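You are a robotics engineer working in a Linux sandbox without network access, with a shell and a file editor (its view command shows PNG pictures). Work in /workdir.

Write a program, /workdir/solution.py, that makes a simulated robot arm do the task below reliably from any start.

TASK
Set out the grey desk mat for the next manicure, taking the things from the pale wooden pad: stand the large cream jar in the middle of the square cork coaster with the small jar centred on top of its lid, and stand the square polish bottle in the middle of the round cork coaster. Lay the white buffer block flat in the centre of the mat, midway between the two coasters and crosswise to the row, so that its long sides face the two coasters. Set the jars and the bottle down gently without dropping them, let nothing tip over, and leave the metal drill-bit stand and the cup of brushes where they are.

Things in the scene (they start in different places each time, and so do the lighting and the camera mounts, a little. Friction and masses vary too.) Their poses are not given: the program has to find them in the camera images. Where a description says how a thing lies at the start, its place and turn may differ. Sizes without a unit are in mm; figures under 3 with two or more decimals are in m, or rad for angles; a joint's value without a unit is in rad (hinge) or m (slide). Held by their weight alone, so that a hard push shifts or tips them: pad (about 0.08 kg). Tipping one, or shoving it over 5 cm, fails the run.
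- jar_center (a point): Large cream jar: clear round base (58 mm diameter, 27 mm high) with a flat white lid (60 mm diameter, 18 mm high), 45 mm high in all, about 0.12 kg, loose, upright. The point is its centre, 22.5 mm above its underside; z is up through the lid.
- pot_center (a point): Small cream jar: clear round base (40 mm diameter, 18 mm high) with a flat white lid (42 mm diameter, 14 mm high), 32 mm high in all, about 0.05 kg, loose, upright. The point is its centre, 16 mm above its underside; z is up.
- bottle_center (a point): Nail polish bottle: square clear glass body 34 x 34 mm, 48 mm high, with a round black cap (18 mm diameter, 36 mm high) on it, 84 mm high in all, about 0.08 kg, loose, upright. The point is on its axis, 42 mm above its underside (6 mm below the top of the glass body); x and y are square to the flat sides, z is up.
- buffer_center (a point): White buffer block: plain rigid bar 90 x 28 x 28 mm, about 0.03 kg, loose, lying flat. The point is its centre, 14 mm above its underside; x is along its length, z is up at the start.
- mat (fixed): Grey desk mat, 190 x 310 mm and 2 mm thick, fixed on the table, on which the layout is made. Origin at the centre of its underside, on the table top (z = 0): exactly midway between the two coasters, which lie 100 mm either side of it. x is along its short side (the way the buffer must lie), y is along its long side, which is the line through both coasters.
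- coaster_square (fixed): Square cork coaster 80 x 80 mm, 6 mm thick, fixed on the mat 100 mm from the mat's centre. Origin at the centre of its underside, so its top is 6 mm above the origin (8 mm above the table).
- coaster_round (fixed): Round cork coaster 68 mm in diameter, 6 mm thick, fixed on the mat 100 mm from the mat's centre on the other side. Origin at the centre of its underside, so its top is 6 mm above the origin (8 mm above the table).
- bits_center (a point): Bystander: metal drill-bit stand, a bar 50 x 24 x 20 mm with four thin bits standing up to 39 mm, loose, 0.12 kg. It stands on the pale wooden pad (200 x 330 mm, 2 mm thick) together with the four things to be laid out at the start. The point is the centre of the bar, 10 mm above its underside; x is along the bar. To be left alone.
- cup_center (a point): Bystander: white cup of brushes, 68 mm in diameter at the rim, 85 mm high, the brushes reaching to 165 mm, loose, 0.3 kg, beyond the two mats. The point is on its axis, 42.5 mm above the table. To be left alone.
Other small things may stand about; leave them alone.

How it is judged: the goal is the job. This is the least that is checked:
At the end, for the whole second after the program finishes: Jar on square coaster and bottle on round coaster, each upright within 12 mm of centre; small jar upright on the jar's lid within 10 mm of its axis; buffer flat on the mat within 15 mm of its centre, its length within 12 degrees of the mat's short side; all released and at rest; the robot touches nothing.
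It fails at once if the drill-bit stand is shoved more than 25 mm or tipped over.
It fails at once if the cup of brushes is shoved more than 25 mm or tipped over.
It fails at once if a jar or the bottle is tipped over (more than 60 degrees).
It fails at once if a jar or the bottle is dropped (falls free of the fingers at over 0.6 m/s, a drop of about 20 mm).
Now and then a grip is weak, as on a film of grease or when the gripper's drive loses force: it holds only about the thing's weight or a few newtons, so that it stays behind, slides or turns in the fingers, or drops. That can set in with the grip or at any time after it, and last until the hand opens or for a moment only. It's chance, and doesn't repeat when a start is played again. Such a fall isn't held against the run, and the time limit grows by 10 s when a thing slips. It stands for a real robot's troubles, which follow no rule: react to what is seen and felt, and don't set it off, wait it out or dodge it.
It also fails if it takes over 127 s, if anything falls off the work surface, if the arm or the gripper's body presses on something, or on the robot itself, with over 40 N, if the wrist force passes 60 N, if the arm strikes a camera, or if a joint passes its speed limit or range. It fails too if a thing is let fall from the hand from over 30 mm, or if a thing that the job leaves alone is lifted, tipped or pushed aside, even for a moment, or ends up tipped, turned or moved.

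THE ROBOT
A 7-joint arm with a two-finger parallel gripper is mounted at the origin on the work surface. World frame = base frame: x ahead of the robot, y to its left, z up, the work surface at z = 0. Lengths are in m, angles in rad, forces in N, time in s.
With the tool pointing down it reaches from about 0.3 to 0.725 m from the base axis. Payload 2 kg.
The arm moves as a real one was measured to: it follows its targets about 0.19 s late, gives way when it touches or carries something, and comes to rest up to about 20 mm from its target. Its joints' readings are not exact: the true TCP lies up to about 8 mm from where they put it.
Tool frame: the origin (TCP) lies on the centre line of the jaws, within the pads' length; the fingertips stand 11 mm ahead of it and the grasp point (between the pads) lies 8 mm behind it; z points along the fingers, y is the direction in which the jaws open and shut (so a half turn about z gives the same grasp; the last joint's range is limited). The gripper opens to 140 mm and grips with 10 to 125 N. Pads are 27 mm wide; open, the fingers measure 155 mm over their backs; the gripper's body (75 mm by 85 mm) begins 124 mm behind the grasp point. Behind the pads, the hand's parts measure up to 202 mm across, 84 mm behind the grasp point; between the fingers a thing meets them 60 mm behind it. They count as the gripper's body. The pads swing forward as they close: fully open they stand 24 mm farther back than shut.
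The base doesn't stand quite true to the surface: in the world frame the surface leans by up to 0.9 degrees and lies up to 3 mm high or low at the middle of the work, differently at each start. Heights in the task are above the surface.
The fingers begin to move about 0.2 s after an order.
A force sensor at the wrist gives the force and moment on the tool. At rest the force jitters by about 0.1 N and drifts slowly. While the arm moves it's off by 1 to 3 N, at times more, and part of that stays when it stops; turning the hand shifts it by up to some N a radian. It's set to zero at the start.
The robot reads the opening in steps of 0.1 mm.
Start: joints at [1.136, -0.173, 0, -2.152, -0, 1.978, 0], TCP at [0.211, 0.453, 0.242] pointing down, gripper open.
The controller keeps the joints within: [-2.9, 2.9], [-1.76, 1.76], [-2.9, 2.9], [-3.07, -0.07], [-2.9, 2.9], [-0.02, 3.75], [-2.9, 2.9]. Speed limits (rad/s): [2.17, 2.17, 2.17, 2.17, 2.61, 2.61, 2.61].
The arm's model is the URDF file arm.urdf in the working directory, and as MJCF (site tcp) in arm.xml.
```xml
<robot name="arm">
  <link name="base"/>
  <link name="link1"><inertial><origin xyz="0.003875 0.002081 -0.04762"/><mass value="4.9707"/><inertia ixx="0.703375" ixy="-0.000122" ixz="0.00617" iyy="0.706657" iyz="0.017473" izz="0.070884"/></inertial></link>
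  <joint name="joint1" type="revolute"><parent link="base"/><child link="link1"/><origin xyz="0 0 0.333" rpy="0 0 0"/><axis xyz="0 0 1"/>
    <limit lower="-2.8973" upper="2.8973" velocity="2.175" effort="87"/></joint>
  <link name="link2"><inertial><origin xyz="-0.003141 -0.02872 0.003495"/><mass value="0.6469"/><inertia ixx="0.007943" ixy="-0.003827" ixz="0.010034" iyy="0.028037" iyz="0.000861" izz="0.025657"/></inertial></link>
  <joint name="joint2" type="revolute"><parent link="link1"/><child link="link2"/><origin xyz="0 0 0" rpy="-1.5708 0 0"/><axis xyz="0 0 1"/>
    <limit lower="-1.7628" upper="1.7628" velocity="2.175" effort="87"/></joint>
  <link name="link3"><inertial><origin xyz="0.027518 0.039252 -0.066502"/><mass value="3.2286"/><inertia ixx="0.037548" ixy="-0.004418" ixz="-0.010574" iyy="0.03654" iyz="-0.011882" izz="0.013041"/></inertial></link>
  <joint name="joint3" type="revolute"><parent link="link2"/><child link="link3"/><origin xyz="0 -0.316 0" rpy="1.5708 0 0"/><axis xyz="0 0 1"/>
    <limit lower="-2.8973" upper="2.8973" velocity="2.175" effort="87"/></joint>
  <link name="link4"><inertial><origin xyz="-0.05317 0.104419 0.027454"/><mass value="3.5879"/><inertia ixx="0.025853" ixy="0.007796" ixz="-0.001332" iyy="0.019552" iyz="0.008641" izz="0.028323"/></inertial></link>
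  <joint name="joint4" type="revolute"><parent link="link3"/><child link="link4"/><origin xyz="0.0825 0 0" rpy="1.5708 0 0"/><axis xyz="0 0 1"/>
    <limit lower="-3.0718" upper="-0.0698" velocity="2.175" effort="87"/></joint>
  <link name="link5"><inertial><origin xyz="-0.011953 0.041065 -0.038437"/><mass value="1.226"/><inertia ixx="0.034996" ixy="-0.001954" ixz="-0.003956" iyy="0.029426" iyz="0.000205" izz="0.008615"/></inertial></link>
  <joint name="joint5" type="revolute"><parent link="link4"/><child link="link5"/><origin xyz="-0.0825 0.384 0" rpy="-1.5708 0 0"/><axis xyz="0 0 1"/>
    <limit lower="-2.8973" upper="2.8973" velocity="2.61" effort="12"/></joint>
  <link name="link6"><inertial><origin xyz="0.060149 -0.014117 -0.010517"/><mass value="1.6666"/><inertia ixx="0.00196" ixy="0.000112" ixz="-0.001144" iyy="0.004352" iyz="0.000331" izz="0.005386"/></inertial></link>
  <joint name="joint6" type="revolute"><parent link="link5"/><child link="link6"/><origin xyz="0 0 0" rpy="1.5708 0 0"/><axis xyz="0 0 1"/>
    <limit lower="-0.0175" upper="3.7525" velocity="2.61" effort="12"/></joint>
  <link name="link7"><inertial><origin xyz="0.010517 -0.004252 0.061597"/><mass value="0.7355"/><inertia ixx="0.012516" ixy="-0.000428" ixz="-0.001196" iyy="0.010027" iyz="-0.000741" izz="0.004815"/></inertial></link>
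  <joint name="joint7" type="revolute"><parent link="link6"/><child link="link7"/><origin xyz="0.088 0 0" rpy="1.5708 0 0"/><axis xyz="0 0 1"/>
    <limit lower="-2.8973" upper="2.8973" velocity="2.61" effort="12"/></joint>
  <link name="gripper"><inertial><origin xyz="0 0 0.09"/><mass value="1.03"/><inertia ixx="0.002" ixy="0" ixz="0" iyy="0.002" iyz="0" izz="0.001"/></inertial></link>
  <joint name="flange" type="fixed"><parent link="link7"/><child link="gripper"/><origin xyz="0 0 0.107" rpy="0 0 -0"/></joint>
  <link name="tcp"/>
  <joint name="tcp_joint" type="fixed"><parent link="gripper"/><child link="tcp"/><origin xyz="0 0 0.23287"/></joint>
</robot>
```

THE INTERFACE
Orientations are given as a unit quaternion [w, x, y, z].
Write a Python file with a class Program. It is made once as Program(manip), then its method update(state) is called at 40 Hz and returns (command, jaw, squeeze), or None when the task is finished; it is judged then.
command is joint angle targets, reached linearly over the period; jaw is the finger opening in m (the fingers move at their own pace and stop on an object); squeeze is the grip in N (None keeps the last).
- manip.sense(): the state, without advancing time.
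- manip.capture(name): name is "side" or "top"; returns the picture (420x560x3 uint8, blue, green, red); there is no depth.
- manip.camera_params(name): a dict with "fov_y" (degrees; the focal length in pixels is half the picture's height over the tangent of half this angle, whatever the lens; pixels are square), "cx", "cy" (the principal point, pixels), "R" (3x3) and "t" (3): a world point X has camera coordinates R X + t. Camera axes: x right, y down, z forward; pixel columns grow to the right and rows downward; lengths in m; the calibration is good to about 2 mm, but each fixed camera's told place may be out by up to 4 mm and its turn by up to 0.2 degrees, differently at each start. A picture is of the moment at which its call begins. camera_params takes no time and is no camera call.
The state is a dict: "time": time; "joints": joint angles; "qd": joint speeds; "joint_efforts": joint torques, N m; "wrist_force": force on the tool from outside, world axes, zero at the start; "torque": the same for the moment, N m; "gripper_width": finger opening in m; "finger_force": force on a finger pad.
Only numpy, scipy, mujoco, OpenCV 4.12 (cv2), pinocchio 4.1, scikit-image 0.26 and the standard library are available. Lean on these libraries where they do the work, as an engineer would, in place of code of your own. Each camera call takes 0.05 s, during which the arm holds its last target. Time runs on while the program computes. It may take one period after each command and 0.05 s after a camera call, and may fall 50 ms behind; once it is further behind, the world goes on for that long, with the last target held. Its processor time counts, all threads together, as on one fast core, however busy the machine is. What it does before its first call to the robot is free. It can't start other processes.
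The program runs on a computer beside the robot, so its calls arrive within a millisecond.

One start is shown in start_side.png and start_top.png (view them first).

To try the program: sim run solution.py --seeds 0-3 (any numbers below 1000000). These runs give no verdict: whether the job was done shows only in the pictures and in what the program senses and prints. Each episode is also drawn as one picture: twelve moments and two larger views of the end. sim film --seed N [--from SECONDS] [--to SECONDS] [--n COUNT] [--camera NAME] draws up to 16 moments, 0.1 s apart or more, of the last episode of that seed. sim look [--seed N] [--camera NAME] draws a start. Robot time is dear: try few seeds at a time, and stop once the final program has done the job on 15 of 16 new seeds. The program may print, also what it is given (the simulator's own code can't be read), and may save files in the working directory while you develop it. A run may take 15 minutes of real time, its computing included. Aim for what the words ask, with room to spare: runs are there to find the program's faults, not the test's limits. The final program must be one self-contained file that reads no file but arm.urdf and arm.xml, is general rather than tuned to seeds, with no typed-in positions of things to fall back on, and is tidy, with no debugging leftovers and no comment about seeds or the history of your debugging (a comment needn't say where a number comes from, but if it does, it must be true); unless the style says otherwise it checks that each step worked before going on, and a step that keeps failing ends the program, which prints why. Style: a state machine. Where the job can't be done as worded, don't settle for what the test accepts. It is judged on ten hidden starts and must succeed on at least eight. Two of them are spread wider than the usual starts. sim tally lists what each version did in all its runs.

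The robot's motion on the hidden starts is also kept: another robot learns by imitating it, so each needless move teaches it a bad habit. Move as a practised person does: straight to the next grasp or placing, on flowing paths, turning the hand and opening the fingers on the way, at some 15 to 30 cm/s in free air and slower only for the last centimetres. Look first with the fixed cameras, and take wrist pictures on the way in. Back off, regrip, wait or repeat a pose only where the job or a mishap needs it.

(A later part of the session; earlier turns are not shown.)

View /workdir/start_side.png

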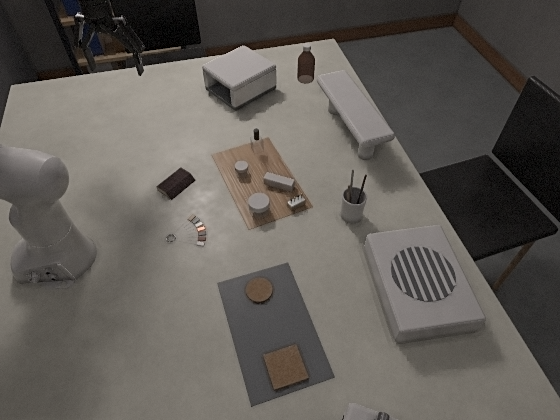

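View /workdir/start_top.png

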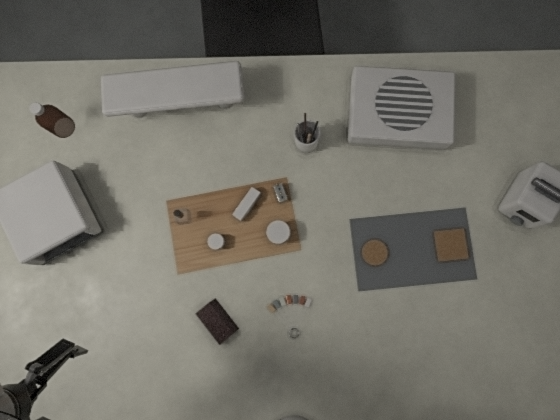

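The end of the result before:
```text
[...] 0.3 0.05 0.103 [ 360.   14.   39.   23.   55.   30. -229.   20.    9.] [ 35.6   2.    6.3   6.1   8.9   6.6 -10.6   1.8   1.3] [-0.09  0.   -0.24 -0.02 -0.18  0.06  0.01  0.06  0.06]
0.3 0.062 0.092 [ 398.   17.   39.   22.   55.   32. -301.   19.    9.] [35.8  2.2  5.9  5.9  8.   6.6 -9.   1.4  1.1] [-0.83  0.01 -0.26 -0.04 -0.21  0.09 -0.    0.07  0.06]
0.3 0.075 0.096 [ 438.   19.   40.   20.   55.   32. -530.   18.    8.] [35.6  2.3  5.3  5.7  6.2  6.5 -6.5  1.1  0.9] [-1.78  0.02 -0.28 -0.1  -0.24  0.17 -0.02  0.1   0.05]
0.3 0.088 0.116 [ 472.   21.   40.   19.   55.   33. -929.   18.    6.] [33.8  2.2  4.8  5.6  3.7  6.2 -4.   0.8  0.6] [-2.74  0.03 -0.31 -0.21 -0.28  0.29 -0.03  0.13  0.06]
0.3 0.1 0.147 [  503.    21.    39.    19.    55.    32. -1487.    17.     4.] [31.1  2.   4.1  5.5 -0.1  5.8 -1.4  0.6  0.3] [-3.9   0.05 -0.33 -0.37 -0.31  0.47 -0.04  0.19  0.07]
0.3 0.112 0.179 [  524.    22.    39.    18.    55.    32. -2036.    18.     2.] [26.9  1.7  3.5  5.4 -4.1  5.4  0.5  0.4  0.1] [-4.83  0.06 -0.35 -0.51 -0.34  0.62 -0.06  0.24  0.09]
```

```bash
cd /workdir; cat > dev/grab.py <<'E'
import pickle, hashlib
class Program:
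    def __init__(s, manip): s.m=manip
    def update(s, st):
        d={'st':st}
        for n in ('top','side'):
            d[n]=[s.m.capture(n)]; d[n+'_p']=s.m.camera_params(n)
        h=hashlib.md5(d['top'][0].tobytes()).hexdigest()[:6]
        pickle.dump(d,open('/workdir/data/g_%s.pkl'%h,'wb')); print('ID',h)
E
sim run dev/grab.py --seeds 4-23 > /tmp/o.txt; awk '/^seed .*ran/{s=$2+0} /ID/{print "mv data/g_"$2".pkl data/s"s".pkl"}' /tmp/o.txt | sh; ls data
cat > dev/servo_sim.py <<'E'
import numpy as np, mujoco, sys
sys.path.insert(0,'/workdir/dev')
KQ=np.array([40,30,50,25,35,25,10.]);KX=np.array([400]*3+[15]*3);DQ=np.array([4,6,5,5,3,2,1.]);DX=np.array([37]*3+[2]*3)
class Plant:
    def __init__(s,q,fs=1.,delay=.065,mass=.08,ks=1.):
        s.M=mujoco.MjModel.from_xml_path('/workdir/arm.xml'); s.M.opt.timestep=.001
        s.M.dof_frictionloss[:]=np.array([.75,1.17,.85,.78,.7,.74,.33])*fs; s.M.dof_damping[:]=[.3,.1,.1,.05,.02,.02,.04]
        s.M.dof_solref[:]=[.003,1]; s.M.dof_solimp[:,:2]=[.99,.999]; s.M.opt.noslip_iterations=5
        s.D=mujoco.MjData(s.M); s.D.qpos[:]=q; mujoco.mj_forward(s.M,s.D); s.buf=[q.copy()]*int(delay*1000); s.c=q.copy(); s.mass=mass; s.ks=ks; s.floor=-1; s.F=0
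    def state(s): return dict(time=s.D.time,joints=s.D.qpos.copy(),qd=s.D.qvel+np.random.randn(7)*.001,wrist_force=np.array([0,0,s.F]))
    def step(s,c,n=25):
        J=np.zeros((6,7))
        for i in range(n):
            s.buf.append(s.c+(c-s.c)*(i+1)/n); t=s.buf.pop(0); D=s.D
            mujoco.mj_jacSite(s.M,D,J[:3],J[3:],0)
            pen=s.floor-D.site_xpos[0,2]; s.F=max(0,2e4*pen-200*J[2]@D.qvel) if pen>0 else 0
            D.qfrc_applied[:]=D.qfrc_bias+s.ks*(J.T@(KX*(J@(t-D.qpos)))+KQ*(t-D.qpos))-J.T@(DX*(J@D.qvel))-DQ*D.qvel+J[2]*(s.F-s.mass*9.81)
            mujoco.mj_step(s.M,D)
        s.c=c.copy()
if __name__=='__main__':
    import pickle; from kin import fk
    log,_=pickle.load(open('/workdir/data/exp1.pkl','rb'))
    for mass in (0,.08,.16):
      for d in (.055,.065,.075):
        P=Plant(log[0][0]['joints'],mass=mass,delay=d); E=[]
        for (st,r),(s2,_) in zip(log,log[1:]):
            n=round((s2['time']-st['time'])*1000)-25
            if n: P.step(P.c,n)
            P.step(r[0]); E.append(fk(P.D.qpos)[0]-fk(s2['joints'])[0])
        print(mass,d,np.sqrt(np.mean(np.square(E),0))*1e3)
E
python dev/servo_sim.py
```

```text
exp1.pkl
s0.pkl
s1.pkl
s10.pkl
s11.pkl
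s12.pkl
s13.pkl
s14.pkl
s15.pkl
s16.pkl
s17.pkl
s18.pkl
s19.pkl
s2.pkl
s20.pkl
s21.pkl
s22.pkl
s23.pkl
s3.pkl
s4.pkl
s5.pkl
s6.pkl
s7.pkl
s8.pkl
s9.pkl
0 0.055 [3.38127081 2.61599944 4.55942315]
0 0.065 [2.97620461 2.33271238 4.57853841]
0 0.075 [2.74749334 2.35001822 4.64222232]
0.08 0.055 [3.21524176 2.56115402 3.20823961]
0.08 0.065 [2.79458097 2.25773274 3.22219951]
0.08 0.075 [2.55889949 2.26211305 3.29926099]
0.16 0.055 [3.06256389 2.51000566 1.97709811]
0.16 0.065 [2.62640373 2.18579056 1.97769463]
0.16 0.075 [2.38398807 2.17625559 2.08004809]
```

```bash
cd /workdir; cat > dev/p0_head.py <<'E'
"""Set out the manicure mat: jar, small jar, polish bottle and buffer.

Survey   finds the things in the two fixed cameras, and keeps one Kalman estimate of their
         places together with the errors of the cameras, the table and the joint readings.
Servo    makes the soft, lagging arm follow a stream of hand poses.
Arc      is one flowing move: up, over whatever is in the way, and down.
Program  is the state machine that picks, places, checks and recovers.

Lengths are in m, angles in rad. A height is above the table, a z is in the base frame.
The hand's frame is the tool frame turned z up; its yaw is that of its x axis, and the
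jaws move along its y axis.
"""
import itertools
from collections import deque, namedtuple
from dataclasses import dataclass

import cv2
import mujoco
import numpy as np
from scipy.ndimage import gaussian_filter1d
from scipy.spatial.transform import Rotation

cv2.setNumThreads(1)

PERIOD = 0.025
UP = np.array([0.0, 0.0, 1.0])


def turn(yaw):
    c, s = np.cos(yaw), np.sin(yaw)
    return np.array([[c, -s, 0.0], [s, c, 0.0], [0.0, 0.0, 1.0]])


def wrap(angle, period):
    return (angle + period / 2) % period - period / 2


def ease(u):
    u = np.clip(u, 0.0, 1.0)
    return u * u * (3 - 2 * u)


# ---------------------------------------------------------------- shapes

class Prism:
    """An upright convex solid whose edges can be matched with a picture."""

    def __init__(self, corners, low, high, smooth=False, dark=False):
        self.corners, self.low, self.high = np.asarray(corners, float), low, high
        self.smooth, self.dark = smooth, dark

    @classmethod
    def box(cls, length, width, low, high, y=0.0, **kind):
        signs = np.array([[1, 1], [-1, 1], [-1, -1], [1, -1]])
        return cls(signs * [length / 2, width / 2] + [0, y], low, high, **kind)

    @classmethod
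    def cylinder(cls, diameter, low, high, x=0.0, y=0.0, **kind):
        a = np.linspace(0, 2 * np.pi, int(np.clip(diameter * 800, 20, 48)), endpoint=False)
        corners = np.c_[np.cos(a), np.sin(a)] * diameter / 2 + [x, y]
        return cls(corners, low, high, smooth=True, **kind)

    def rim(self, height, step=0.004):
        """Points round the solid at a height, their tangents and the side each is on."""
        sides = np.roll(self.corners, -1, axis=0) - self.corners
        lengths = np.linalg.norm(sides, axis=1)
        counts = np.clip(np.round(lengths / step), 1, 20).astype(int)
        side = np.repeat(np.arange(len(sides)), counts)
        along = np.concatenate([(np.arange(n) + 0.5) / n for n in counts])
        points = self.corners[side] + sides[side] * along[:, None]
        tangents = (sides / lengths[:, None])[side]
        return (np.c_[points, np.full(len(side), height)],
                np.c_[tangents, np.zeros(len(side))], side)

    def edges(self, eye):
        """Points and tangents of the edges to look for from a viewpoint above the solid.

        A dark solid shows only its outline, which runs anticlockwise as seen from the eye.
        A light one is known by the rim of its top.
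        """
        top, tangents, side = self.rim(self.high)
        if not self.dark or self.high == self.low:
            return top, tangents
        sides = np.roll(self.corners, -1, axis=0) - self.corners
        to_eye = eye[:2] - self.corners
        facing = sides[:, 1] * to_eye[:, 0] - sides[:, 0] * to_eye[:, 1] > 0
        top[facing[side], 2] = self.low
        heights = np.arange(self.low + 0.002, self.high, 0.004)
        for i in np.flatnonzero(facing != np.roll(facing, 1)):
            top = np.r_[top, np.c_[np.tile(self.corners[i], (len(heights), 1)), heights]]
            tangents = np.r_[tangents, np.tile(-UP if facing[i] else UP, (len(heights), 1))]
        return top, tangents


@dataclass(frozen=True)
class Thing:
    label: str
    mark: Prism             # the part that the cameras look for
    height: float
    radius: float           # of its footprint, or of the discs that cover a bar
    length: float = 0.0     # of a bar
    grip_width: float = 0.0
    grip_height: float = 0.0    # of the fingertips above its underside


THINGS = {
    "jar": Thing("large jar", Prism.cylinder(0.060, 0.027, 0.045), 0.045, 0.030,
                 grip_width=0.060, grip_height=0.014),
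    "pot": Thing("small jar", Prism.cylinder(0.042, 0.018, 0.032), 0.032, 0.021,
                 grip_width=0.042, grip_height=0.009),
    "bottle": Thing("polish bottle", Prism.cylinder(0.018, 0.048, 0.084, dark=True), 0.084, 0.024,
                    grip_width=0.018, grip_height=0.054),
    "buffer": Thing("buffer", Prism.box(0.090, 0.028, 0.0, 0.028), 0.028, 0.018, length=0.090,
                    grip_width=0.028, grip_height=0.008),
    "bits": Thing("drill-bit stand", Prism.box(0.050, 0.024, 0.0, 0.020), 0.039, 0.017,
                  length=0.050),
    "cup": Thing("cup of brushes", Prism.cylinder(0.068, 0.0, 0.085), 0.165, 0.050),
}
TO_MOVE = ("jar", "pot", "bottle", "buffer")

SHEET = 0.002           # thickness of the mat and of the pad
COASTER_TOP = 0.008
COASTER_Y = 0.100       # the square coaster lies on the mat's +y side
SHEET_SIZE = {"mat": (0.190, 0.310), "pad": (0.200, 0.330)}
SHEET_MARKS = {
    "pad": [Prism.box(*SHEET_SIZE["pad"], 0.0, SHEET)],
    "mat": [Prism.box(*SHEET_SIZE["mat"], 0.0, SHEET),
            Prism.box(0.080, 0.080, SHEET, COASTER_TOP, y=COASTER_Y),
            Prism.cylinder(0.068, SHEET, COASTER_TOP, y=-COASTER_Y)],
}

FINGER_WIDTH, FINGER_THICKNESS = 0.027, 0.0075
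WRIST_CAP = Prism.cylinder(0.075, 0.0, 0.0, dark=True)     # the dark disc on top of the wrist
WRIST_CAP_OFFSET = np.array([0.0, 0.0, 0.075])
WRIST_CAP_TILT = 0.0


def fingertip_drop(opening):
    """How far the fingertips stand below the TCP: they swing back as the jaws open."""
    return 0.011 - 0.1 * (0.9988 - np.sqrt(1 - (opening / 0.2 - 0.049) ** 2))


def finger_marks(opening):
    low, y = -fingertip_drop(opening), (opening + FINGER_THICKNESS) / 2
    return [Prism.box(FINGER_WIDTH, FINGER_THICKNESS, low, low + 0.036, y=side * y, dark=True)
            for side in (-1, 1)]


# ---------------------------------------------------------------- arm

class Kinematics:
    FLIP = np.diag([1.0, -1.0, -1.0])

    def __init__(self):
        self.model = mujoco.MjModel.from_xml_path("arm.xml")
        self.data = mujoco.MjData(self.model)

    def hand(self, q):
        """Rotation and position of the hand's frame."""
        self.data.qpos[:] = q
        mujoco.mj_kinematics(self.model, self.data)
        return self.data.site_xmat[0].reshape(3, 3) @ self.FLIP, self.data.site_xpos[0].copy()

    def wrist_cap(self, q):
        """Rotation and position of the disc on top of the wrist."""
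        self.hand(q)
        x, y, z = self.data.body("link6").xmat.reshape(3, 3).T
        frame = np.c_[x, -z, y]
        tilt = Rotation.from_rotvec([0, WRIST_CAP_TILT, 0]).as_matrix()
        return frame @ tilt, self.data.body("link7").xpos + frame @ WRIST_CAP_OFFSET

    def jacobian(self, q):
        self.hand(q)
        mujoco.mj_comPos(self.model, self.data)
        jac = np.zeros((6, 7))
        mujoco.mj_jacSite(self.model, self.data, jac[:3], jac[3:], 0)
        return jac

    def inertia_torque(self, q, qdd):
        self.data.qpos[:] = q
        mujoco.mj_forward(self.model, self.data)
        torque = np.zeros(7)
        mujoco.mj_mulM(self.model, self.data, torque, qdd)
        return torque

    def solve(self, rotation, position, q, steps=3):
        """Joints near q for a hand pose, with the elbow kept in the upright plane."""
        for _ in range(steps):
            r, p = self.hand(q)
            error = np.r_[position - p, cv2.Rodrigues(rotation @ r.T)[0].ravel(), -q[2]]
            q = q + np.linalg.solve(np.vstack([self.jacobian(q), np.eye(7)[2]]), error)
        return q

    def balls(self, q, opening):
        """Rows (x, y, z, radius) of balls that cover the arm, and of those over the fingers."""
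        r, p = self.hand(q)
        shoulder, elbow, wrist, top = (self.data.body(f"link{i}").xpos for i in (2, 4, 6, 7))
        links = [(shoulder, elbow, 0.085), (elbow, wrist, 0.085), (wrist, top, 0.075),
                 (top + 0.04 * r[:, 2], p + 0.17 * r[:, 2], 0.055)]
        fingers = []
        for side in (-r[:, 1], r[:, 1]):
            tip = p + side * (opening / 2 + 0.004)
            fingers += [(tip, tip + 0.06 * r[:, 2], 0.014),
                        (tip + 0.07 * r[:, 2], p + 0.14 * r[:, 2] + 0.045 * side, 0.026)]
        return [np.vstack([np.c_[np.linspace(a, b, 6), np.full(6, radius)] for a, b, radius in part])
                for part in (links, fingers)]


E
cat > dev/p2_vision.py <<'E'
# ---------------------------------------------------------------- vision

class Picture:
    """One camera frame, with the calibration and the robot's state at that moment."""

    def __init__(self, camera, image, params, state):
        self.camera = camera
        self.image = cv2.GaussianBlur(image.astype(np.float32), (0, 0), 0.5)
        self.rotation, self.shift = np.array(params["R"]), np.array(params["t"])
        self.eye = -self.rotation.T @ self.shift
        focal = image.shape[0] / 2 / np.tan(np.radians(params["fov_y"]) / 2)
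        self.lens = np.array([[focal, 0, params["cx"]], [0, focal, params["cy"]], [0, 0, 1]])
        self.joints, self.opening = np.array(state["joints"]), state["gripper_width"]

    def sample(self, pixels):
        return cv2.remap(self.image, pixels.astype(np.float32), None, cv2.INTER_CUBIC,
                         borderMode=cv2.BORDER_REPLICATE)

    def sees(self, points, balls):
        """Which points have a free line of sight past the balls."""
        rays = points - self.eye
        distance = np.linalg.norm(rays, axis=1, keepdims=True)
        centres = balls[:, :3] - self.eye
        along = (rays / distance) @ centres.T
        aside = (centres ** 2).sum(axis=1) - along ** 2
        return ~((aside < balls[:, 3] ** 2) & (along < distance)).any(axis=1)


class Grid:
    """A square-celled window on the table; rows run along x and columns along y."""
    CELL = 0.002

    def __init__(self, centre, half):
        self.origin = np.asarray(centre) - half
        self.shape = tuple((2 * np.broadcast_to(half, 2) / self.CELL).astype(int) + 1)

    def place(self, row, column):
        return self.origin + self.CELL * np.array([row, column])

    def places(self):
        return self.origin + self.CELL * np.indices(self.shape).transpose(1, 2, 0)


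def warmth(image):
    """High on wood and cork, near zero on anything white or grey."""
    return np.log((image[..., 2] + 5) / (image[..., 0] + 5))


def edge_field(image):
    """Edge direction as a doubled angle: unit length on any clear edge, zero where flat."""
    gx = cv2.Scharr(image, cv2.CV_32F, 0, 1, scale=1 / 32)
    gy = cv2.Scharr(image, cv2.CV_32F, 1, 0, scale=1 / 32)
    channels = np.ones((1, 3), np.float32)
    xx, yy, xy = (cv2.transform(g, channels) for g in (gx * gx, gy * gy, gx * gy))
    return np.dstack([xx - yy, 2 * xy]) / (xx + yy + 12.0)[..., None]


def stencil(mark, yaw):
    """Kernels for a mark's rim (to match with an edge field) and for its inside."""
    reach = int(np.linalg.norm(mark.corners, axis=1).max() / Grid.CELL) + 2
    points, tangents, _ = mark.rim(0.0, step=Grid.CELL)
    cells = np.round((points @ turn(yaw).T)[:, :2] / Grid.CELL).astype(int) + reach
    angle = 2 * (np.arctan2(tangents[:, 1], tangents[:, 0]) + yaw)
    rim = np.zeros((2 * reach + 1, 2 * reach + 1, 2), np.float32)
    np.add.at(rim, tuple(cells.T), -np.c_[np.cos(angle), np.sin(angle)] / len(cells))
    inside = np.zeros(rim.shape[:2], np.float32)
    cv2.fillConvexPoly(inside, cv2.convexHull(cells[:, ::-1].astype(np.int32)), 1.0)
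    inside = cv2.erode(inside, np.ones((5, 5)))
    return rim, inside / inside.sum()


Edges = namedtuple("Edges", "picture points tangents dark")


class Survey:
    """Joint estimate of the set-up's errors and of the place (x, y, yaw) of everything."""

    WORK_CENTRE, WORK_HALF = np.array([0.56, 0.0]), np.array([0.36, 0.62])
    EDGE_NOISE = 0.25       # pixels, for a whole outline
    UNKNOWN_PLACE = [0.010, 0.010, 0.2]

    def __init__(self, kinematics):
        self.kin = kinematics
        camera = [0.0017] * 3 + [0.002] * 3
        spreads = {"joints": [0.0035] * 7, "top": camera, "side": camera,
                   "table": [0.002, 0.008, 0.008]}
        spreads.update({name: self.UNKNOWN_PLACE for name in [*SHEET_SIZE, *THINGS]})
        ends = np.cumsum([len(s) for s in spreads.values()])
        self.slot = {name: np.arange(end - len(s), end)
                     for (name, s), end in zip(spreads.items(), ends)}
        self.cov = np.diag(np.concatenate(list(spreads.values())) ** 2)
        self.x = np.zeros(len(self.cov))
        self.base = {"mat": 0.0, "pad": 0.0}    # height of the underside of all that is located
        self.white = {}                         # the bare table's colour in each camera

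    # What the estimate says.

    def place(self, name):
        return self.x[self.slot[name]]

    def table_z(self, xy, x=None):
        table = (self.x if x is None else x)[self.slot["table"]]
        return table[0] + (xy - self.WORK_CENTRE) @ table[1:]

    def table_tilt(self, x=None):
        _, sx, sy = (self.x if x is None else x)[self.slot["table"]]
        return cv2.Rodrigues(np.array([sy, -sx, 0.0]))[0]

    def frame(self, name, x=None):
        place = (self.x if x is None else x)[self.slot[name]]
        tilt = self.table_tilt(x)
        foot = np.r_[place[:2], self.table_z(place[:2], x)]
        return tilt @ turn(place[2]), foot + tilt[:, 2] * self.base[name]

    def joint_error(self):
        return self.x[self.slot["joints"]]

    def outside(self, sheet, xy):
        """How far points lie outside the mat or the pad; negative inside."""
        place = self.place(sheet)
        local = (xy - place[:2]) @ turn(place[2])[:2, :2]
        return (np.abs(local) - np.array(SHEET_SIZE[sheet]) / 2).max(axis=-1)

    def project(self, picture, points, x=None):
        error = (self.x if x is None else x)[self.slot[picture.camera]]
        rotation = cv2.Rodrigues(error[:3])[0] @ picture.rotation
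        seen = (points - picture.eye - error[3:]) @ (picture.lens @ rotation).T
        return seen[:, :2] / seen[:, 2:]

    def overhead(self, picture, grid, height):
        """The picture redrawn on a grid, true to scale for whatever is at this height."""
        rows, columns = grid.shape
        cells = np.float32([[0, 0], [columns, 0], [columns, rows], [0, rows]])
        xy = grid.origin + grid.CELL * cells[:, ::-1]
        pixels = self.project(picture, np.c_[xy, self.table_z(xy) + height])
        warp = cv2.getPerspectiveTransform(cells, pixels.astype(np.float32))
        view = cv2.warpPerspective(picture.image, warp, (columns, rows),
                                   flags=cv2.INTER_LINEAR | cv2.WARP_INVERSE_MAP,
                                   borderMode=cv2.BORDER_REPLICATE)
        return view * (128 / self.white[picture.camera])

    def assume(self, name, place, base):
        """Start afresh on a thing's place."""
        i = self.slot[name]
        self.x[i], self.base[name] = place, base
        self.cov[i, :] = self.cov[:, i] = 0.0
        self.cov[i, i] = np.square(self.UNKNOWN_PLACE)

    # Fitting edges.

    def edges(self, picture, marks, frame, balls):
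        """The marks' edge points that the camera can see."""
        rotation, origin = frame
        eye = (picture.eye - origin) @ rotation
        points, tangents = (np.vstack(part) for part in zip(*(m.edges(eye) for m in marks)))
        world = points @ rotation.T + origin
        pixels = self.project(picture, world)
        size = np.array(picture.image.shape[1::-1])
        keep = picture.sees(world, balls) & ((pixels > 6) & (pixels < size - 6)).all(axis=1)
        return Edges(picture, points[keep], tangents[keep], marks[0].dark), keep.mean()

    def draw(self, edges, frame, x):
        """Pixels of edge points, and the outward normals there."""
        rotation, origin = frame
        world = np.r_[edges.points, edges.points + 1e-3 * edges.tangents] @ rotation.T + origin
        pixels, ahead = np.split(self.project(edges.picture, world, x), 2)
        normals = (ahead - pixels)[:, ::-1] * [-1, 1]
        return pixels, normals / np.linalg.norm(normals, axis=1, keepdims=True)

    @staticmethod
    def contrast(edges, pixels, normals, offsets):
        """Edge strength at offsets along each normal; a dark mark must be darker inside."""
        steps = offsets[None, :, None] * normals[:, None, :] + pixels[:, None, :]
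        outer = edges.picture.sample(steps + 0.6 * normals[:, None, :])
        inner = edges.picture.sample(steps - 0.6 * normals[:, None, :])
        if edges.dark:
            return np.maximum((outer - inner).mean(axis=2), 0.0)
        return np.sqrt(((outer - inner) ** 2).mean(axis=2))

    def measure(self, edges, pixels, normals, reach):
        """Offset of the strongest edge along each normal, and the trust put in it."""
        offsets = np.linspace(-reach, reach, 25)
        strength = self.contrast(edges, pixels, normals, offsets)
        best = strength.argmax(axis=1)
        i, rows = np.clip(best, 1, len(offsets) - 2), np.arange(len(best))
        before, peak, after = (strength[rows, i + k] for k in (-1, 0, 1))
        between = 0.5 * (after - before) / np.maximum(2 * peak - before - after, 1e-3)
        found = offsets[i] + np.clip(between, -1, 1) * (offsets[1] - offsets[0])
        return found, (best == i) * np.clip((peak - 2.0) / 8.0, 0.0, 1.0)

    def fit(self, views, frame_of, slots, reaches, least, shift=0.0):
        """Iterated Kalman update on the edges in some views; kept if enough of them agree."""
        x = self.x
        slopes = []
        for edges in views:
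            pixels, normals = self.draw(edges, frame_of(x), x)
            slope = np.zeros((len(pixels), len(x)))
            for i in np.concatenate([self.slot[s] for s in (*slots, edges.picture.camera)]):
                nudged = x.copy()
                nudged[i] += 1e-4
                rotation, origin = frame_of(nudged)
                moved = self.project(edges.picture, edges.points @ rotation.T + origin, nudged)
                slope[:, i] = ((moved - pixels) * normals).sum(axis=1) / 1e-4
            slopes.append(slope)
        slope = np.vstack(slopes)
        prior = np.linalg.inv(self.cov)
        for reach in reaches:
            misses, weights, agreed = [], [], []
            for edges in views:
                pixels, normals = self.draw(edges, frame_of(x), x)
                found, trust = self.measure(edges, pixels + shift, normals, reach)
                misses.append(found + (normals * shift).sum(axis=1))
                weights.append(trust / (1 + (3 * found / reach) ** 2)
                               * 3 / (len(found) + 10) / self.EDGE_NOISE ** 2)
                agreed.append(trust * (np.abs(found) < 0.8))
            weighted = slope.T * np.concatenate(weights)
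            cov = np.linalg.inv(prior + weighted @ slope)
            x = self.x + cov @ weighted @ (np.concatenate(misses) + slope @ (x - self.x))
            shift = 0.0
        agreement = np.concatenate(agreed).mean()
        if agreement >= least:
            self.x, self.cov = x, (cov + cov.T) / 2
        return agreement >= least

    def views(self, name, pictures):
        """The views of a located thing that the robot leaves mostly free."""
        marks = SHEET_MARKS.get(name) or [THINGS[name].mark]
        views = [self.edges(p, marks, self.frame(name),
                            np.vstack(self.kin.balls(p.joints, p.opening))) for p in pictures]
        return [edges for edges, share in views if share > 0.7]

    def refine(self, name, pictures, reaches=(2.0, 1.5, 1.5), least=0.45):
        views = self.views(name, pictures)
        return bool(views) and self.fit(views, lambda x: self.frame(name, x), ("table", name),
                                        reaches, least)

    # Finding things.

    def find_sheets(self, pictures):
        """Locate the pad and the mat by the warm colours of wood and cork."""
        grid = Grid(self.WORK_CENTRE, self.WORK_HALF)
        for picture in pictures:
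            self.white[picture.camera] = np.full(3, 128, np.float32)
            view = self.overhead(picture, grid, 0.0)[::4, ::4]
            self.white[picture.camera] = np.median(view.reshape(-1, 3), axis=0)
        top = next(p for p in pictures if p.camera == "top")
        warm = (warmth(self.overhead(top, grid, COASTER_TOP / 2)) > 0.22).astype(np.uint8)
        warm = cv2.morphologyEx(warm, cv2.MORPH_OPEN, np.ones((5, 5)))
        patches = []
        for outline in cv2.findContours(warm, cv2.RETR_EXTERNAL, cv2.CHAIN_APPROX_SIMPLE)[0]:
            (column, row), (across, along), degrees = cv2.minAreaRect(outline)
            yaw = -np.radians(degrees) + (np.pi / 2 if along > across else 0.0)
            size = np.sort([across + 1, along + 1]) * grid.CELL
            patches.append((grid.place(row, column), yaw, size))

        def misfit(patch, size):
            return np.abs(patch[2] - size).sum()

        def pair_misfit(pair):
            gap = np.linalg.norm(pair[0][0] - pair[1][0])
            return misfit(pair[0], 0.080) + misfit(pair[1], 0.068) + abs(gap - 2 * COASTER_Y)

        if len(patches) < 3:
            return False
        pad = min(patches, key=lambda patch: misfit(patch, SHEET_SIZE["pad"]))
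        square, disc = min(itertools.permutations(patches, 2), key=pair_misfit)
        row = square[0] - disc[0]
        self.assume("pad", [*pad[0], pad[1]], 0.0)
        self.assume("mat", [*(square[0] + disc[0]) / 2, np.arctan2(-row[0], row[1])], 0.0)
        return all(self.refine(sheet, pictures, reaches=(6.0, 4.0, 2.0, 1.5))
                   for sheet in ("mat", "pad"))

    def likeness(self, name, pictures, grid, base, yaws):
        """Maps, one for each yaw, of how much each cell looks like the thing's place."""
        mark = THINGS[name].mark
        if mark.dark:
            heights = base + np.linspace(mark.low + 0.004, mark.high - 0.004, 4)
            scores = []
            for picture in pictures:
                grey = np.mean([self.overhead(picture, grid, h).mean(axis=2) for h in heights], 0)
                near, around = (cv2.GaussianBlur(grey, (0, 0), s) for s in (1.5, 7.0))
                scores.append(2 * (around - near) / (around + 10))
            return np.min(scores, axis=0)[None]
        views = [self.overhead(p, grid, base + mark.high) for p in pictures]
        field = np.mean([edge_field(view) for view in views], axis=0)
        unlike = np.mean([np.clip(np.abs(warmth(view)) / 0.3 - 0.3, 0, 1) for view in views], 0)
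        maps = []
        for yaw in yaws:
            rim, inside = stencil(mark, yaw)
            maps.append(sum(cv2.filter2D(field[..., k], -1, rim[..., k]) for k in (0, 1))
                        - 0.5 * cv2.filter2D(unlike, -1, inside))
        return np.array(maps)

    def find(self, name, pictures, centre, half, base, yaws=None):
        """Search a window for a thing standing at a height, and fit it where it is found."""
        thing = THINGS[name]
        if yaws is None:
            yaws = np.arange(0, np.pi, np.pi / 24) if thing.length else [0.0]
        grid = Grid(centre, np.add(half, max(thing.radius, thing.length / 2) + 0.006))
        maps = self.likeness(name, pictures, grid, base, yaws)
        places = grid.places()
        free = (np.abs(places - centre) <= half).all(axis=2)
        for x, y, radius, low, high in self.obstacles(but=name):
            if high > base + 0.001:
                free &= np.hypot(places[..., 0] - x, places[..., 1] - y) > radius
        maps[:, ~free] = -1.0
        k, row, column = np.unravel_index(maps.argmax(), maps.shape)
        self.assume(name, [*grid.place(row, column), yaws[k]], base)
        self.dbg = maps.max()
        if maps.max() > 0.25 and self.refine(name, pictures):
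            return True
        del self.base[name]
        return False

    def obstacles(self, but=None):
        """Rows (x, y, radius, lowest, highest) of posts that cover the located things."""
        rows = []
        for name, thing in THINGS.items():
            if name != but and name in self.base:
                x, y, yaw = self.place(name)
                reach = max(thing.length / 2 - 0.011, 0.0)
                for along in np.linspace(-reach, reach, 1 + int(thing.length / 0.022)):
                    rows.append([x + along * np.cos(yaw), y + along * np.sin(yaw), thing.radius,
                                 self.base[name], self.base[name] + thing.height])
        return np.array(rows).reshape(-1, 5)

    def find_scene(self, pictures):
        """Locate everything at the start; returns what could not be found, or None."""
        if not self.find_sheets(pictures):
            return "pad and the mat"
        pad = self.place("pad")
        half = np.abs(turn(pad[2])[:2, :2]) @ SHEET_SIZE["pad"] / 2
        for name in (*TO_MOVE, "bits"):
            if not self.find(name, pictures, pad[:2], half, SHEET):
                return THINGS[name].label
        self.find("cup", pictures, self.WORK_CENTRE + [0.2, 0.0], [0.16, 0.45], 0.0)
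        return None

    # Finding the robot, to learn the error of its joint readings.

    def sight_robot(self, picture):
        """Fit the fingers (from the side) or the wrist's cap (from above)."""
        fingers = picture.camera == "side"
        part = self.kin.hand if fingers else self.kin.wrist_cap

        def frame_of(x):
            return part(picture.joints + x[self.slot["joints"]])

        marks = finger_marks(picture.opening) if fingers else [WRIST_CAP]
        balls = self.kin.balls(picture.joints, picture.opening)[0] if fingers else np.zeros((0, 4))
        edges, share = self.edges(picture, marks, frame_of(self.x), balls)
        if share < 0.8:
            return False
        if fingers:
            keep = edges.points[:, 2] < marks[0].high - 0.001
            edges = Edges(picture, edges.points[keep], edges.tangents[keep], True)
        pixels, normals = self.draw(edges, frame_of(self.x), self.x)
        reach = 6.0 if fingers else 10.0
        steps = np.arange(-reach, reach + 0.1, 0.5)
        shifts = np.stack(np.meshgrid(steps, steps), axis=-1).reshape(-1, 1, 2)
        outer = picture.sample(pixels + shifts + normals).mean(axis=2)
        inner = picture.sample(pixels + shifts - normals).mean(axis=2)
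        score = np.tanh(3 * (outer - inner) / (outer + 10)).mean(axis=1)
        self.dbg = score.max(), shifts[score.argmax()]
        return score.max() > 0.4 and self.fit([edges], frame_of, ("joints",), (1.5, 1.5, 1.5), 0.5,
                                              shift=shifts[score.argmax()])


E
cat > dev/tv.py <<'E'
import sys,pickle,time,os
os.environ['OPENBLAS_NUM_THREADS']='1'
exec(open('dev/p0_head.py').read()+open('dev/p2_vision.py').read())
np.set_printoptions(precision=1,suppress=True,linewidth=170)
kin=Kinematics()
def overlay(S,p,names,c,half=75,Z=3):
    u=S.project(p,np.array([[*c,0.02]]))[0]
    A=np.array([[Z,0,Z*half-Z*u[0]],[0,Z,Z*half-Z*u[1]]]); im=cv2.warpAffine(p.image,A,(2*Z*half,2*Z*half),flags=cv2.INTER_CUBIC).clip(0,255).astype('uint8')
    for n in names:
        if n in S.base:
            for e in S.views(n,[p]):
                for v in S.draw(e,S.frame(n),S.x)[0]@A[:,:2].T+A[:,2]: cv2.circle(im,(int(v[0]*8),int(v[1]*8)),6,(0,255,0) if n!='pot' else (255,0,0),-1,cv2.LINE_AA,3)
    return im
def load(s):
    d=pickle.load(open(f'data/s{s}.pkl','rb'))
    return [Picture(n,d[n][0],d[n+'_p'],d['st']) for n in('top','side')]
if __name__=='__main__':
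  ims=[]
  f0=Survey.find
  def f(self,name,*a,**k):
    r=f0(self,name,*a,**k); o=''
    if r:
      for e in self.views(name,a[0]):
        px,nm=self.draw(e,self.frame(name),self.x); fo,tr=self.measure(e,px,nm,1.5)
        w=tr*(abs(fo)<1); sh=np.linalg.lstsq(np.c_[nm,np.ones(len(nm))]*w[:,None],fo*w,rcond=None)[0]; RES.setdefault((name,e.picture.camera),[]).append(sh)
        o+=' %.1f'%np.mean(tr*(abs(fo)<.8))
    print(f' {name} {self.dbg:.2f}{o}|',end=''); return r
  Survey.find=f; RES={}
  for s in range(24):
    P=load(s); S=Survey(kin); t=time.process_time(); print(s,end=''); r=S.find_scene(P); print(r,'%.2fs'%(time.process_time()-t),S.x[S.slot['table']]*1e3)
    ims.append(np.hstack([overlay(S,p,list(S.base),S.place('pad')[:2],66) for p in P]))
  for k,v in RES.items(): print(k,np.round(np.mean(v,0),2).tolist(),np.round(np.std(v,0),2).tolist())
  for k in range(3): cv2.imwrite(f'pics/v{k}.png',np.vstack([np.hstack(ims[8*k+i:8*k+i+2]) for i in range(0,8,2)]))
E
python dev/tv.py
```

```text
0 jar 0.96 1.0 1.0| pot 0.96 1.0 1.0| bottle 1.00 0.8 0.9| buffer 0.79 1.0 1.0| bits 0.75 0.9 0.8| cup 0.34|None 0.39s [0.4 0.1 9.1]
1 jar 0.91 1.0 1.0| pot 0.72 1.0 0.7| bottle 0.88 0.9 0.9| buffer 0.82 1.0 1.0| bits 0.46 0.8 0.7| cup 0.43|None 0.34s [-1.9 -6.2  5.3]
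2 jar 0.97 1.0 1.0| pot 0.94 1.0 1.0| bottle 0.90 0.9 0.9| buffer 0.89 0.6 1.0| bits 0.51 0.8 0.7| cup 0.42|None 0.34s [0.1 1.2 4.5]
3 jar 0.92 1.0 1.0| pot 0.92 1.0 1.0| bottle 0.86 0.9 0.7| buffer 0.82 1.0 1.0| bits 0.60 0.5 0.9| cup 0.41|None 0.50s [-0.8  4.   0.6]
4 jar 0.93 1.0 1.0| pot 0.94 1.0 1.0| bottle 0.97 0.8 1.0| buffer 0.77 0.6 1.0| bits 0.60 0.8 0.8| cup 0.38 0.5 0.4|None 0.37s [-0.  -0.7  0.1]
5 jar 0.87 1.0 1.0| pot 0.94 1.0 1.0| bottle 0.93 0.9 1.0| buffer 0.84 1.0 1.0| bits 0.47 0.6 0.6| cup 0.42|None 0.37s [-0.4  0.5 14.6]
6 jar 0.72 1.0 0.6| pot 0.92 1.0 1.0| bottle 0.81 1.0 0.9| buffer 0.84 0.9 1.0| bits 0.53 0.7 0.7| cup 0.44 0.5 0.5|None 0.37s [ 0.7 -3.8  2. ]
7 jar 0.95 1.0 1.0| pot 0.94 1.0 1.0| bottle 0.88 0.8 1.0| buffer 0.70 1.0 0.9| bits 0.64 0.9 0.9| cup 0.45|None 0.36s [0.2 3.2 9.6]
8 jar 0.93 1.0 1.0| pot 0.94 1.0 1.0| bottle 0.78 0.9 0.9| buffer 0.80 0.9 1.0| bits 0.53 0.6 0.7| cup 0.46|None 0.37s [-0.5 -0.1 -0.6]
9 jar 0.95 1.0 1.0| pot 0.91 1.0 1.0| bottle 0.84 1.0 1.0| buffer 0.74 1.0 0.7| bits 0.63 0.9 0.9| cup 0.44|None 0.37s [-0.7 -4.9 -1.6]
10 jar 0.94 1.0 1.0| pot 0.96 1.0 1.0| bottle 0.49 0.7 0.9| buffer 0.83 1.0 1.0| bits 0.61 0.9 0.7| cup 0.49 0.4 0.5|None 0.39s [ 0.9 -2.7  6.4]
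11 jar 0.89 0.8 1.0| pot 0.94 1.0 1.0| bottle 0.85 0.9 0.9| buffer 0.82 1.0 1.0| bits 0.55 0.8 0.8| cup 0.47|None 0.36s [-0.5  0.7 -2. ]
12 jar 0.95 1.0 1.0| pot 0.95 1.0 1.0| bottle 0.86 0.8 1.0| buffer 0.83 1.0 1.0| bits 0.63 1.0 0.7| cup 0.41|None 0.37s [-0.4  3.4 -1. ]
13 jar 0.86 1.0 0.9| pot 0.95 1.0 1.0| bottle 0.76 1.0 0.9| buffer 0.86 1.0 1.0| bits 0.68 0.9 0.9| cup 0.53|None 0.52s [ 0.4 -6.3  5.7]
14 jar 0.95 1.0 1.0| pot 0.94 1.0 1.0| bottle 0.87 0.9 1.0| buffer 0.81 1.0 1.0| bits 0.57 0.9 0.8| cup 0.52|None 0.37s [-0.8  2.6 -1.8]
15 jar 0.97 1.0 1.0| pot 0.95 1.0 1.0| bottle 0.70 0.9 0.9| buffer 0.79 1.0 1.0| bits 0.74 0.9 0.9| cup 0.42|None 0.50s [-2.2  2.4  9.7]
16 jar 0.91 1.0 1.0| pot 0.95 1.0 1.0| bottle 0.91 0.9 0.9| buffer 0.82 1.0 1.0| bits 0.67 0.9 0.8| cup 0.46|None 0.54s [ 0.9 -2.8 -2.9]
17 jar 0.94 1.0 1.0| pot 0.89 1.0 0.9| bottle 0.75 0.9 0.7| buffer 0.88 1.0 1.0| bits 0.63 0.9 0.9| cup 0.44 0.4 0.6|None 0.36s [-0.5  4.6 12.1]
18 jar 0.96 1.0 1.0| pot 0.94 1.0 1.0| bottle 0.85 1.0 1.0| buffer 0.76 1.0 1.0| bits 0.64 0.8 0.9| cup 0.50|None 0.40s [0.3 5.4 7.9]
19 jar 0.92 1.0 1.0| pot 0.96 1.0 1.0| bottle 0.78 0.9 0.7| buffer 0.90 1.0 1.0| bits 0.72 0.9 0.9| cup 0.47|None 0.36s [-1.1  5.1 11.4]
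20 jar 0.79 1.0 0.7| pot 0.96 1.0 1.0| bottle 0.96 0.9 0.9| buffer 0.87 1.0 1.0| bits 0.61 1.0 0.8| cup 0.46|None 0.35s [-0.2  2.5 -6.5]
21 jar 0.85 1.0 0.9| pot 0.93 1.0 1.0| bottle 0.72 0.8 1.0| buffer 0.91 0.8 1.0| bits 0.59 0.9 0.7| cup 0.47|None 0.51s [-0.3 -3.2 -1.5]
22 jar 0.80 1.0 0.8| pot 0.93 1.0 1.0| bottle 0.71 0.7 1.0| buffer 0.66 1.0 0.7| bits 0.47 0.7 0.6| cup 0.47|None 0.50s [ 0.  -3.7 -0.5]
23 jar 0.92 1.0 1.0| pot 0.97 0.9 1.0| bottle 0.91 0.9 0.9| buffer 0.85 0.7 1.0| bits 0.78 0.8 0.9| cup 0.49|None 0.32s [ 0.4  3.6 -4.2]
('jar', 'top') [-0.01, 0.05, 0.0] [0.11, 0.06, 0.12]
('jar', 'side') [0.05, -0.02, -0.2] [0.09, 0.11, 0.06]
('pot', 'top') [0.01, 0.03, -0.04] [0.08, 0.07, 0.1]
('pot', 'side') [0.02, -0.03, -0.21] [0.09, 0.08, 0.06]
('bottle', 'top') [-0.01, -0.04, -0.45] [0.12, 0.13, 0.05]
('bottle', 'side') [-0.06, -0.24, -0.35] [0.09, 0.17, 0.09]
('buffer', 'top') [-0.0, 0.03, 0.0] [0.09, 0.07, 0.12]
('buffer', 'side') [0.02, 0.01, -0.18] [0.1, 0.08, 0.07]
('bits', 'top') [-0.02, 0.04, -0.15] [0.09, 0.09, 0.12]
('bits', 'side') [-0.03, 0.06, -0.22] [0.14, 0.07, 0.14]
('cup', 'top') [0.0, -0.01, -0.38] [0.19, 0.12, 0.08]
('cup', 'side') [-0.07, -0.09, -0.29] [0.24, 0.19, 0.08]
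```

View /workdir/pics/v0.png

View /workdir/pics/v2.png

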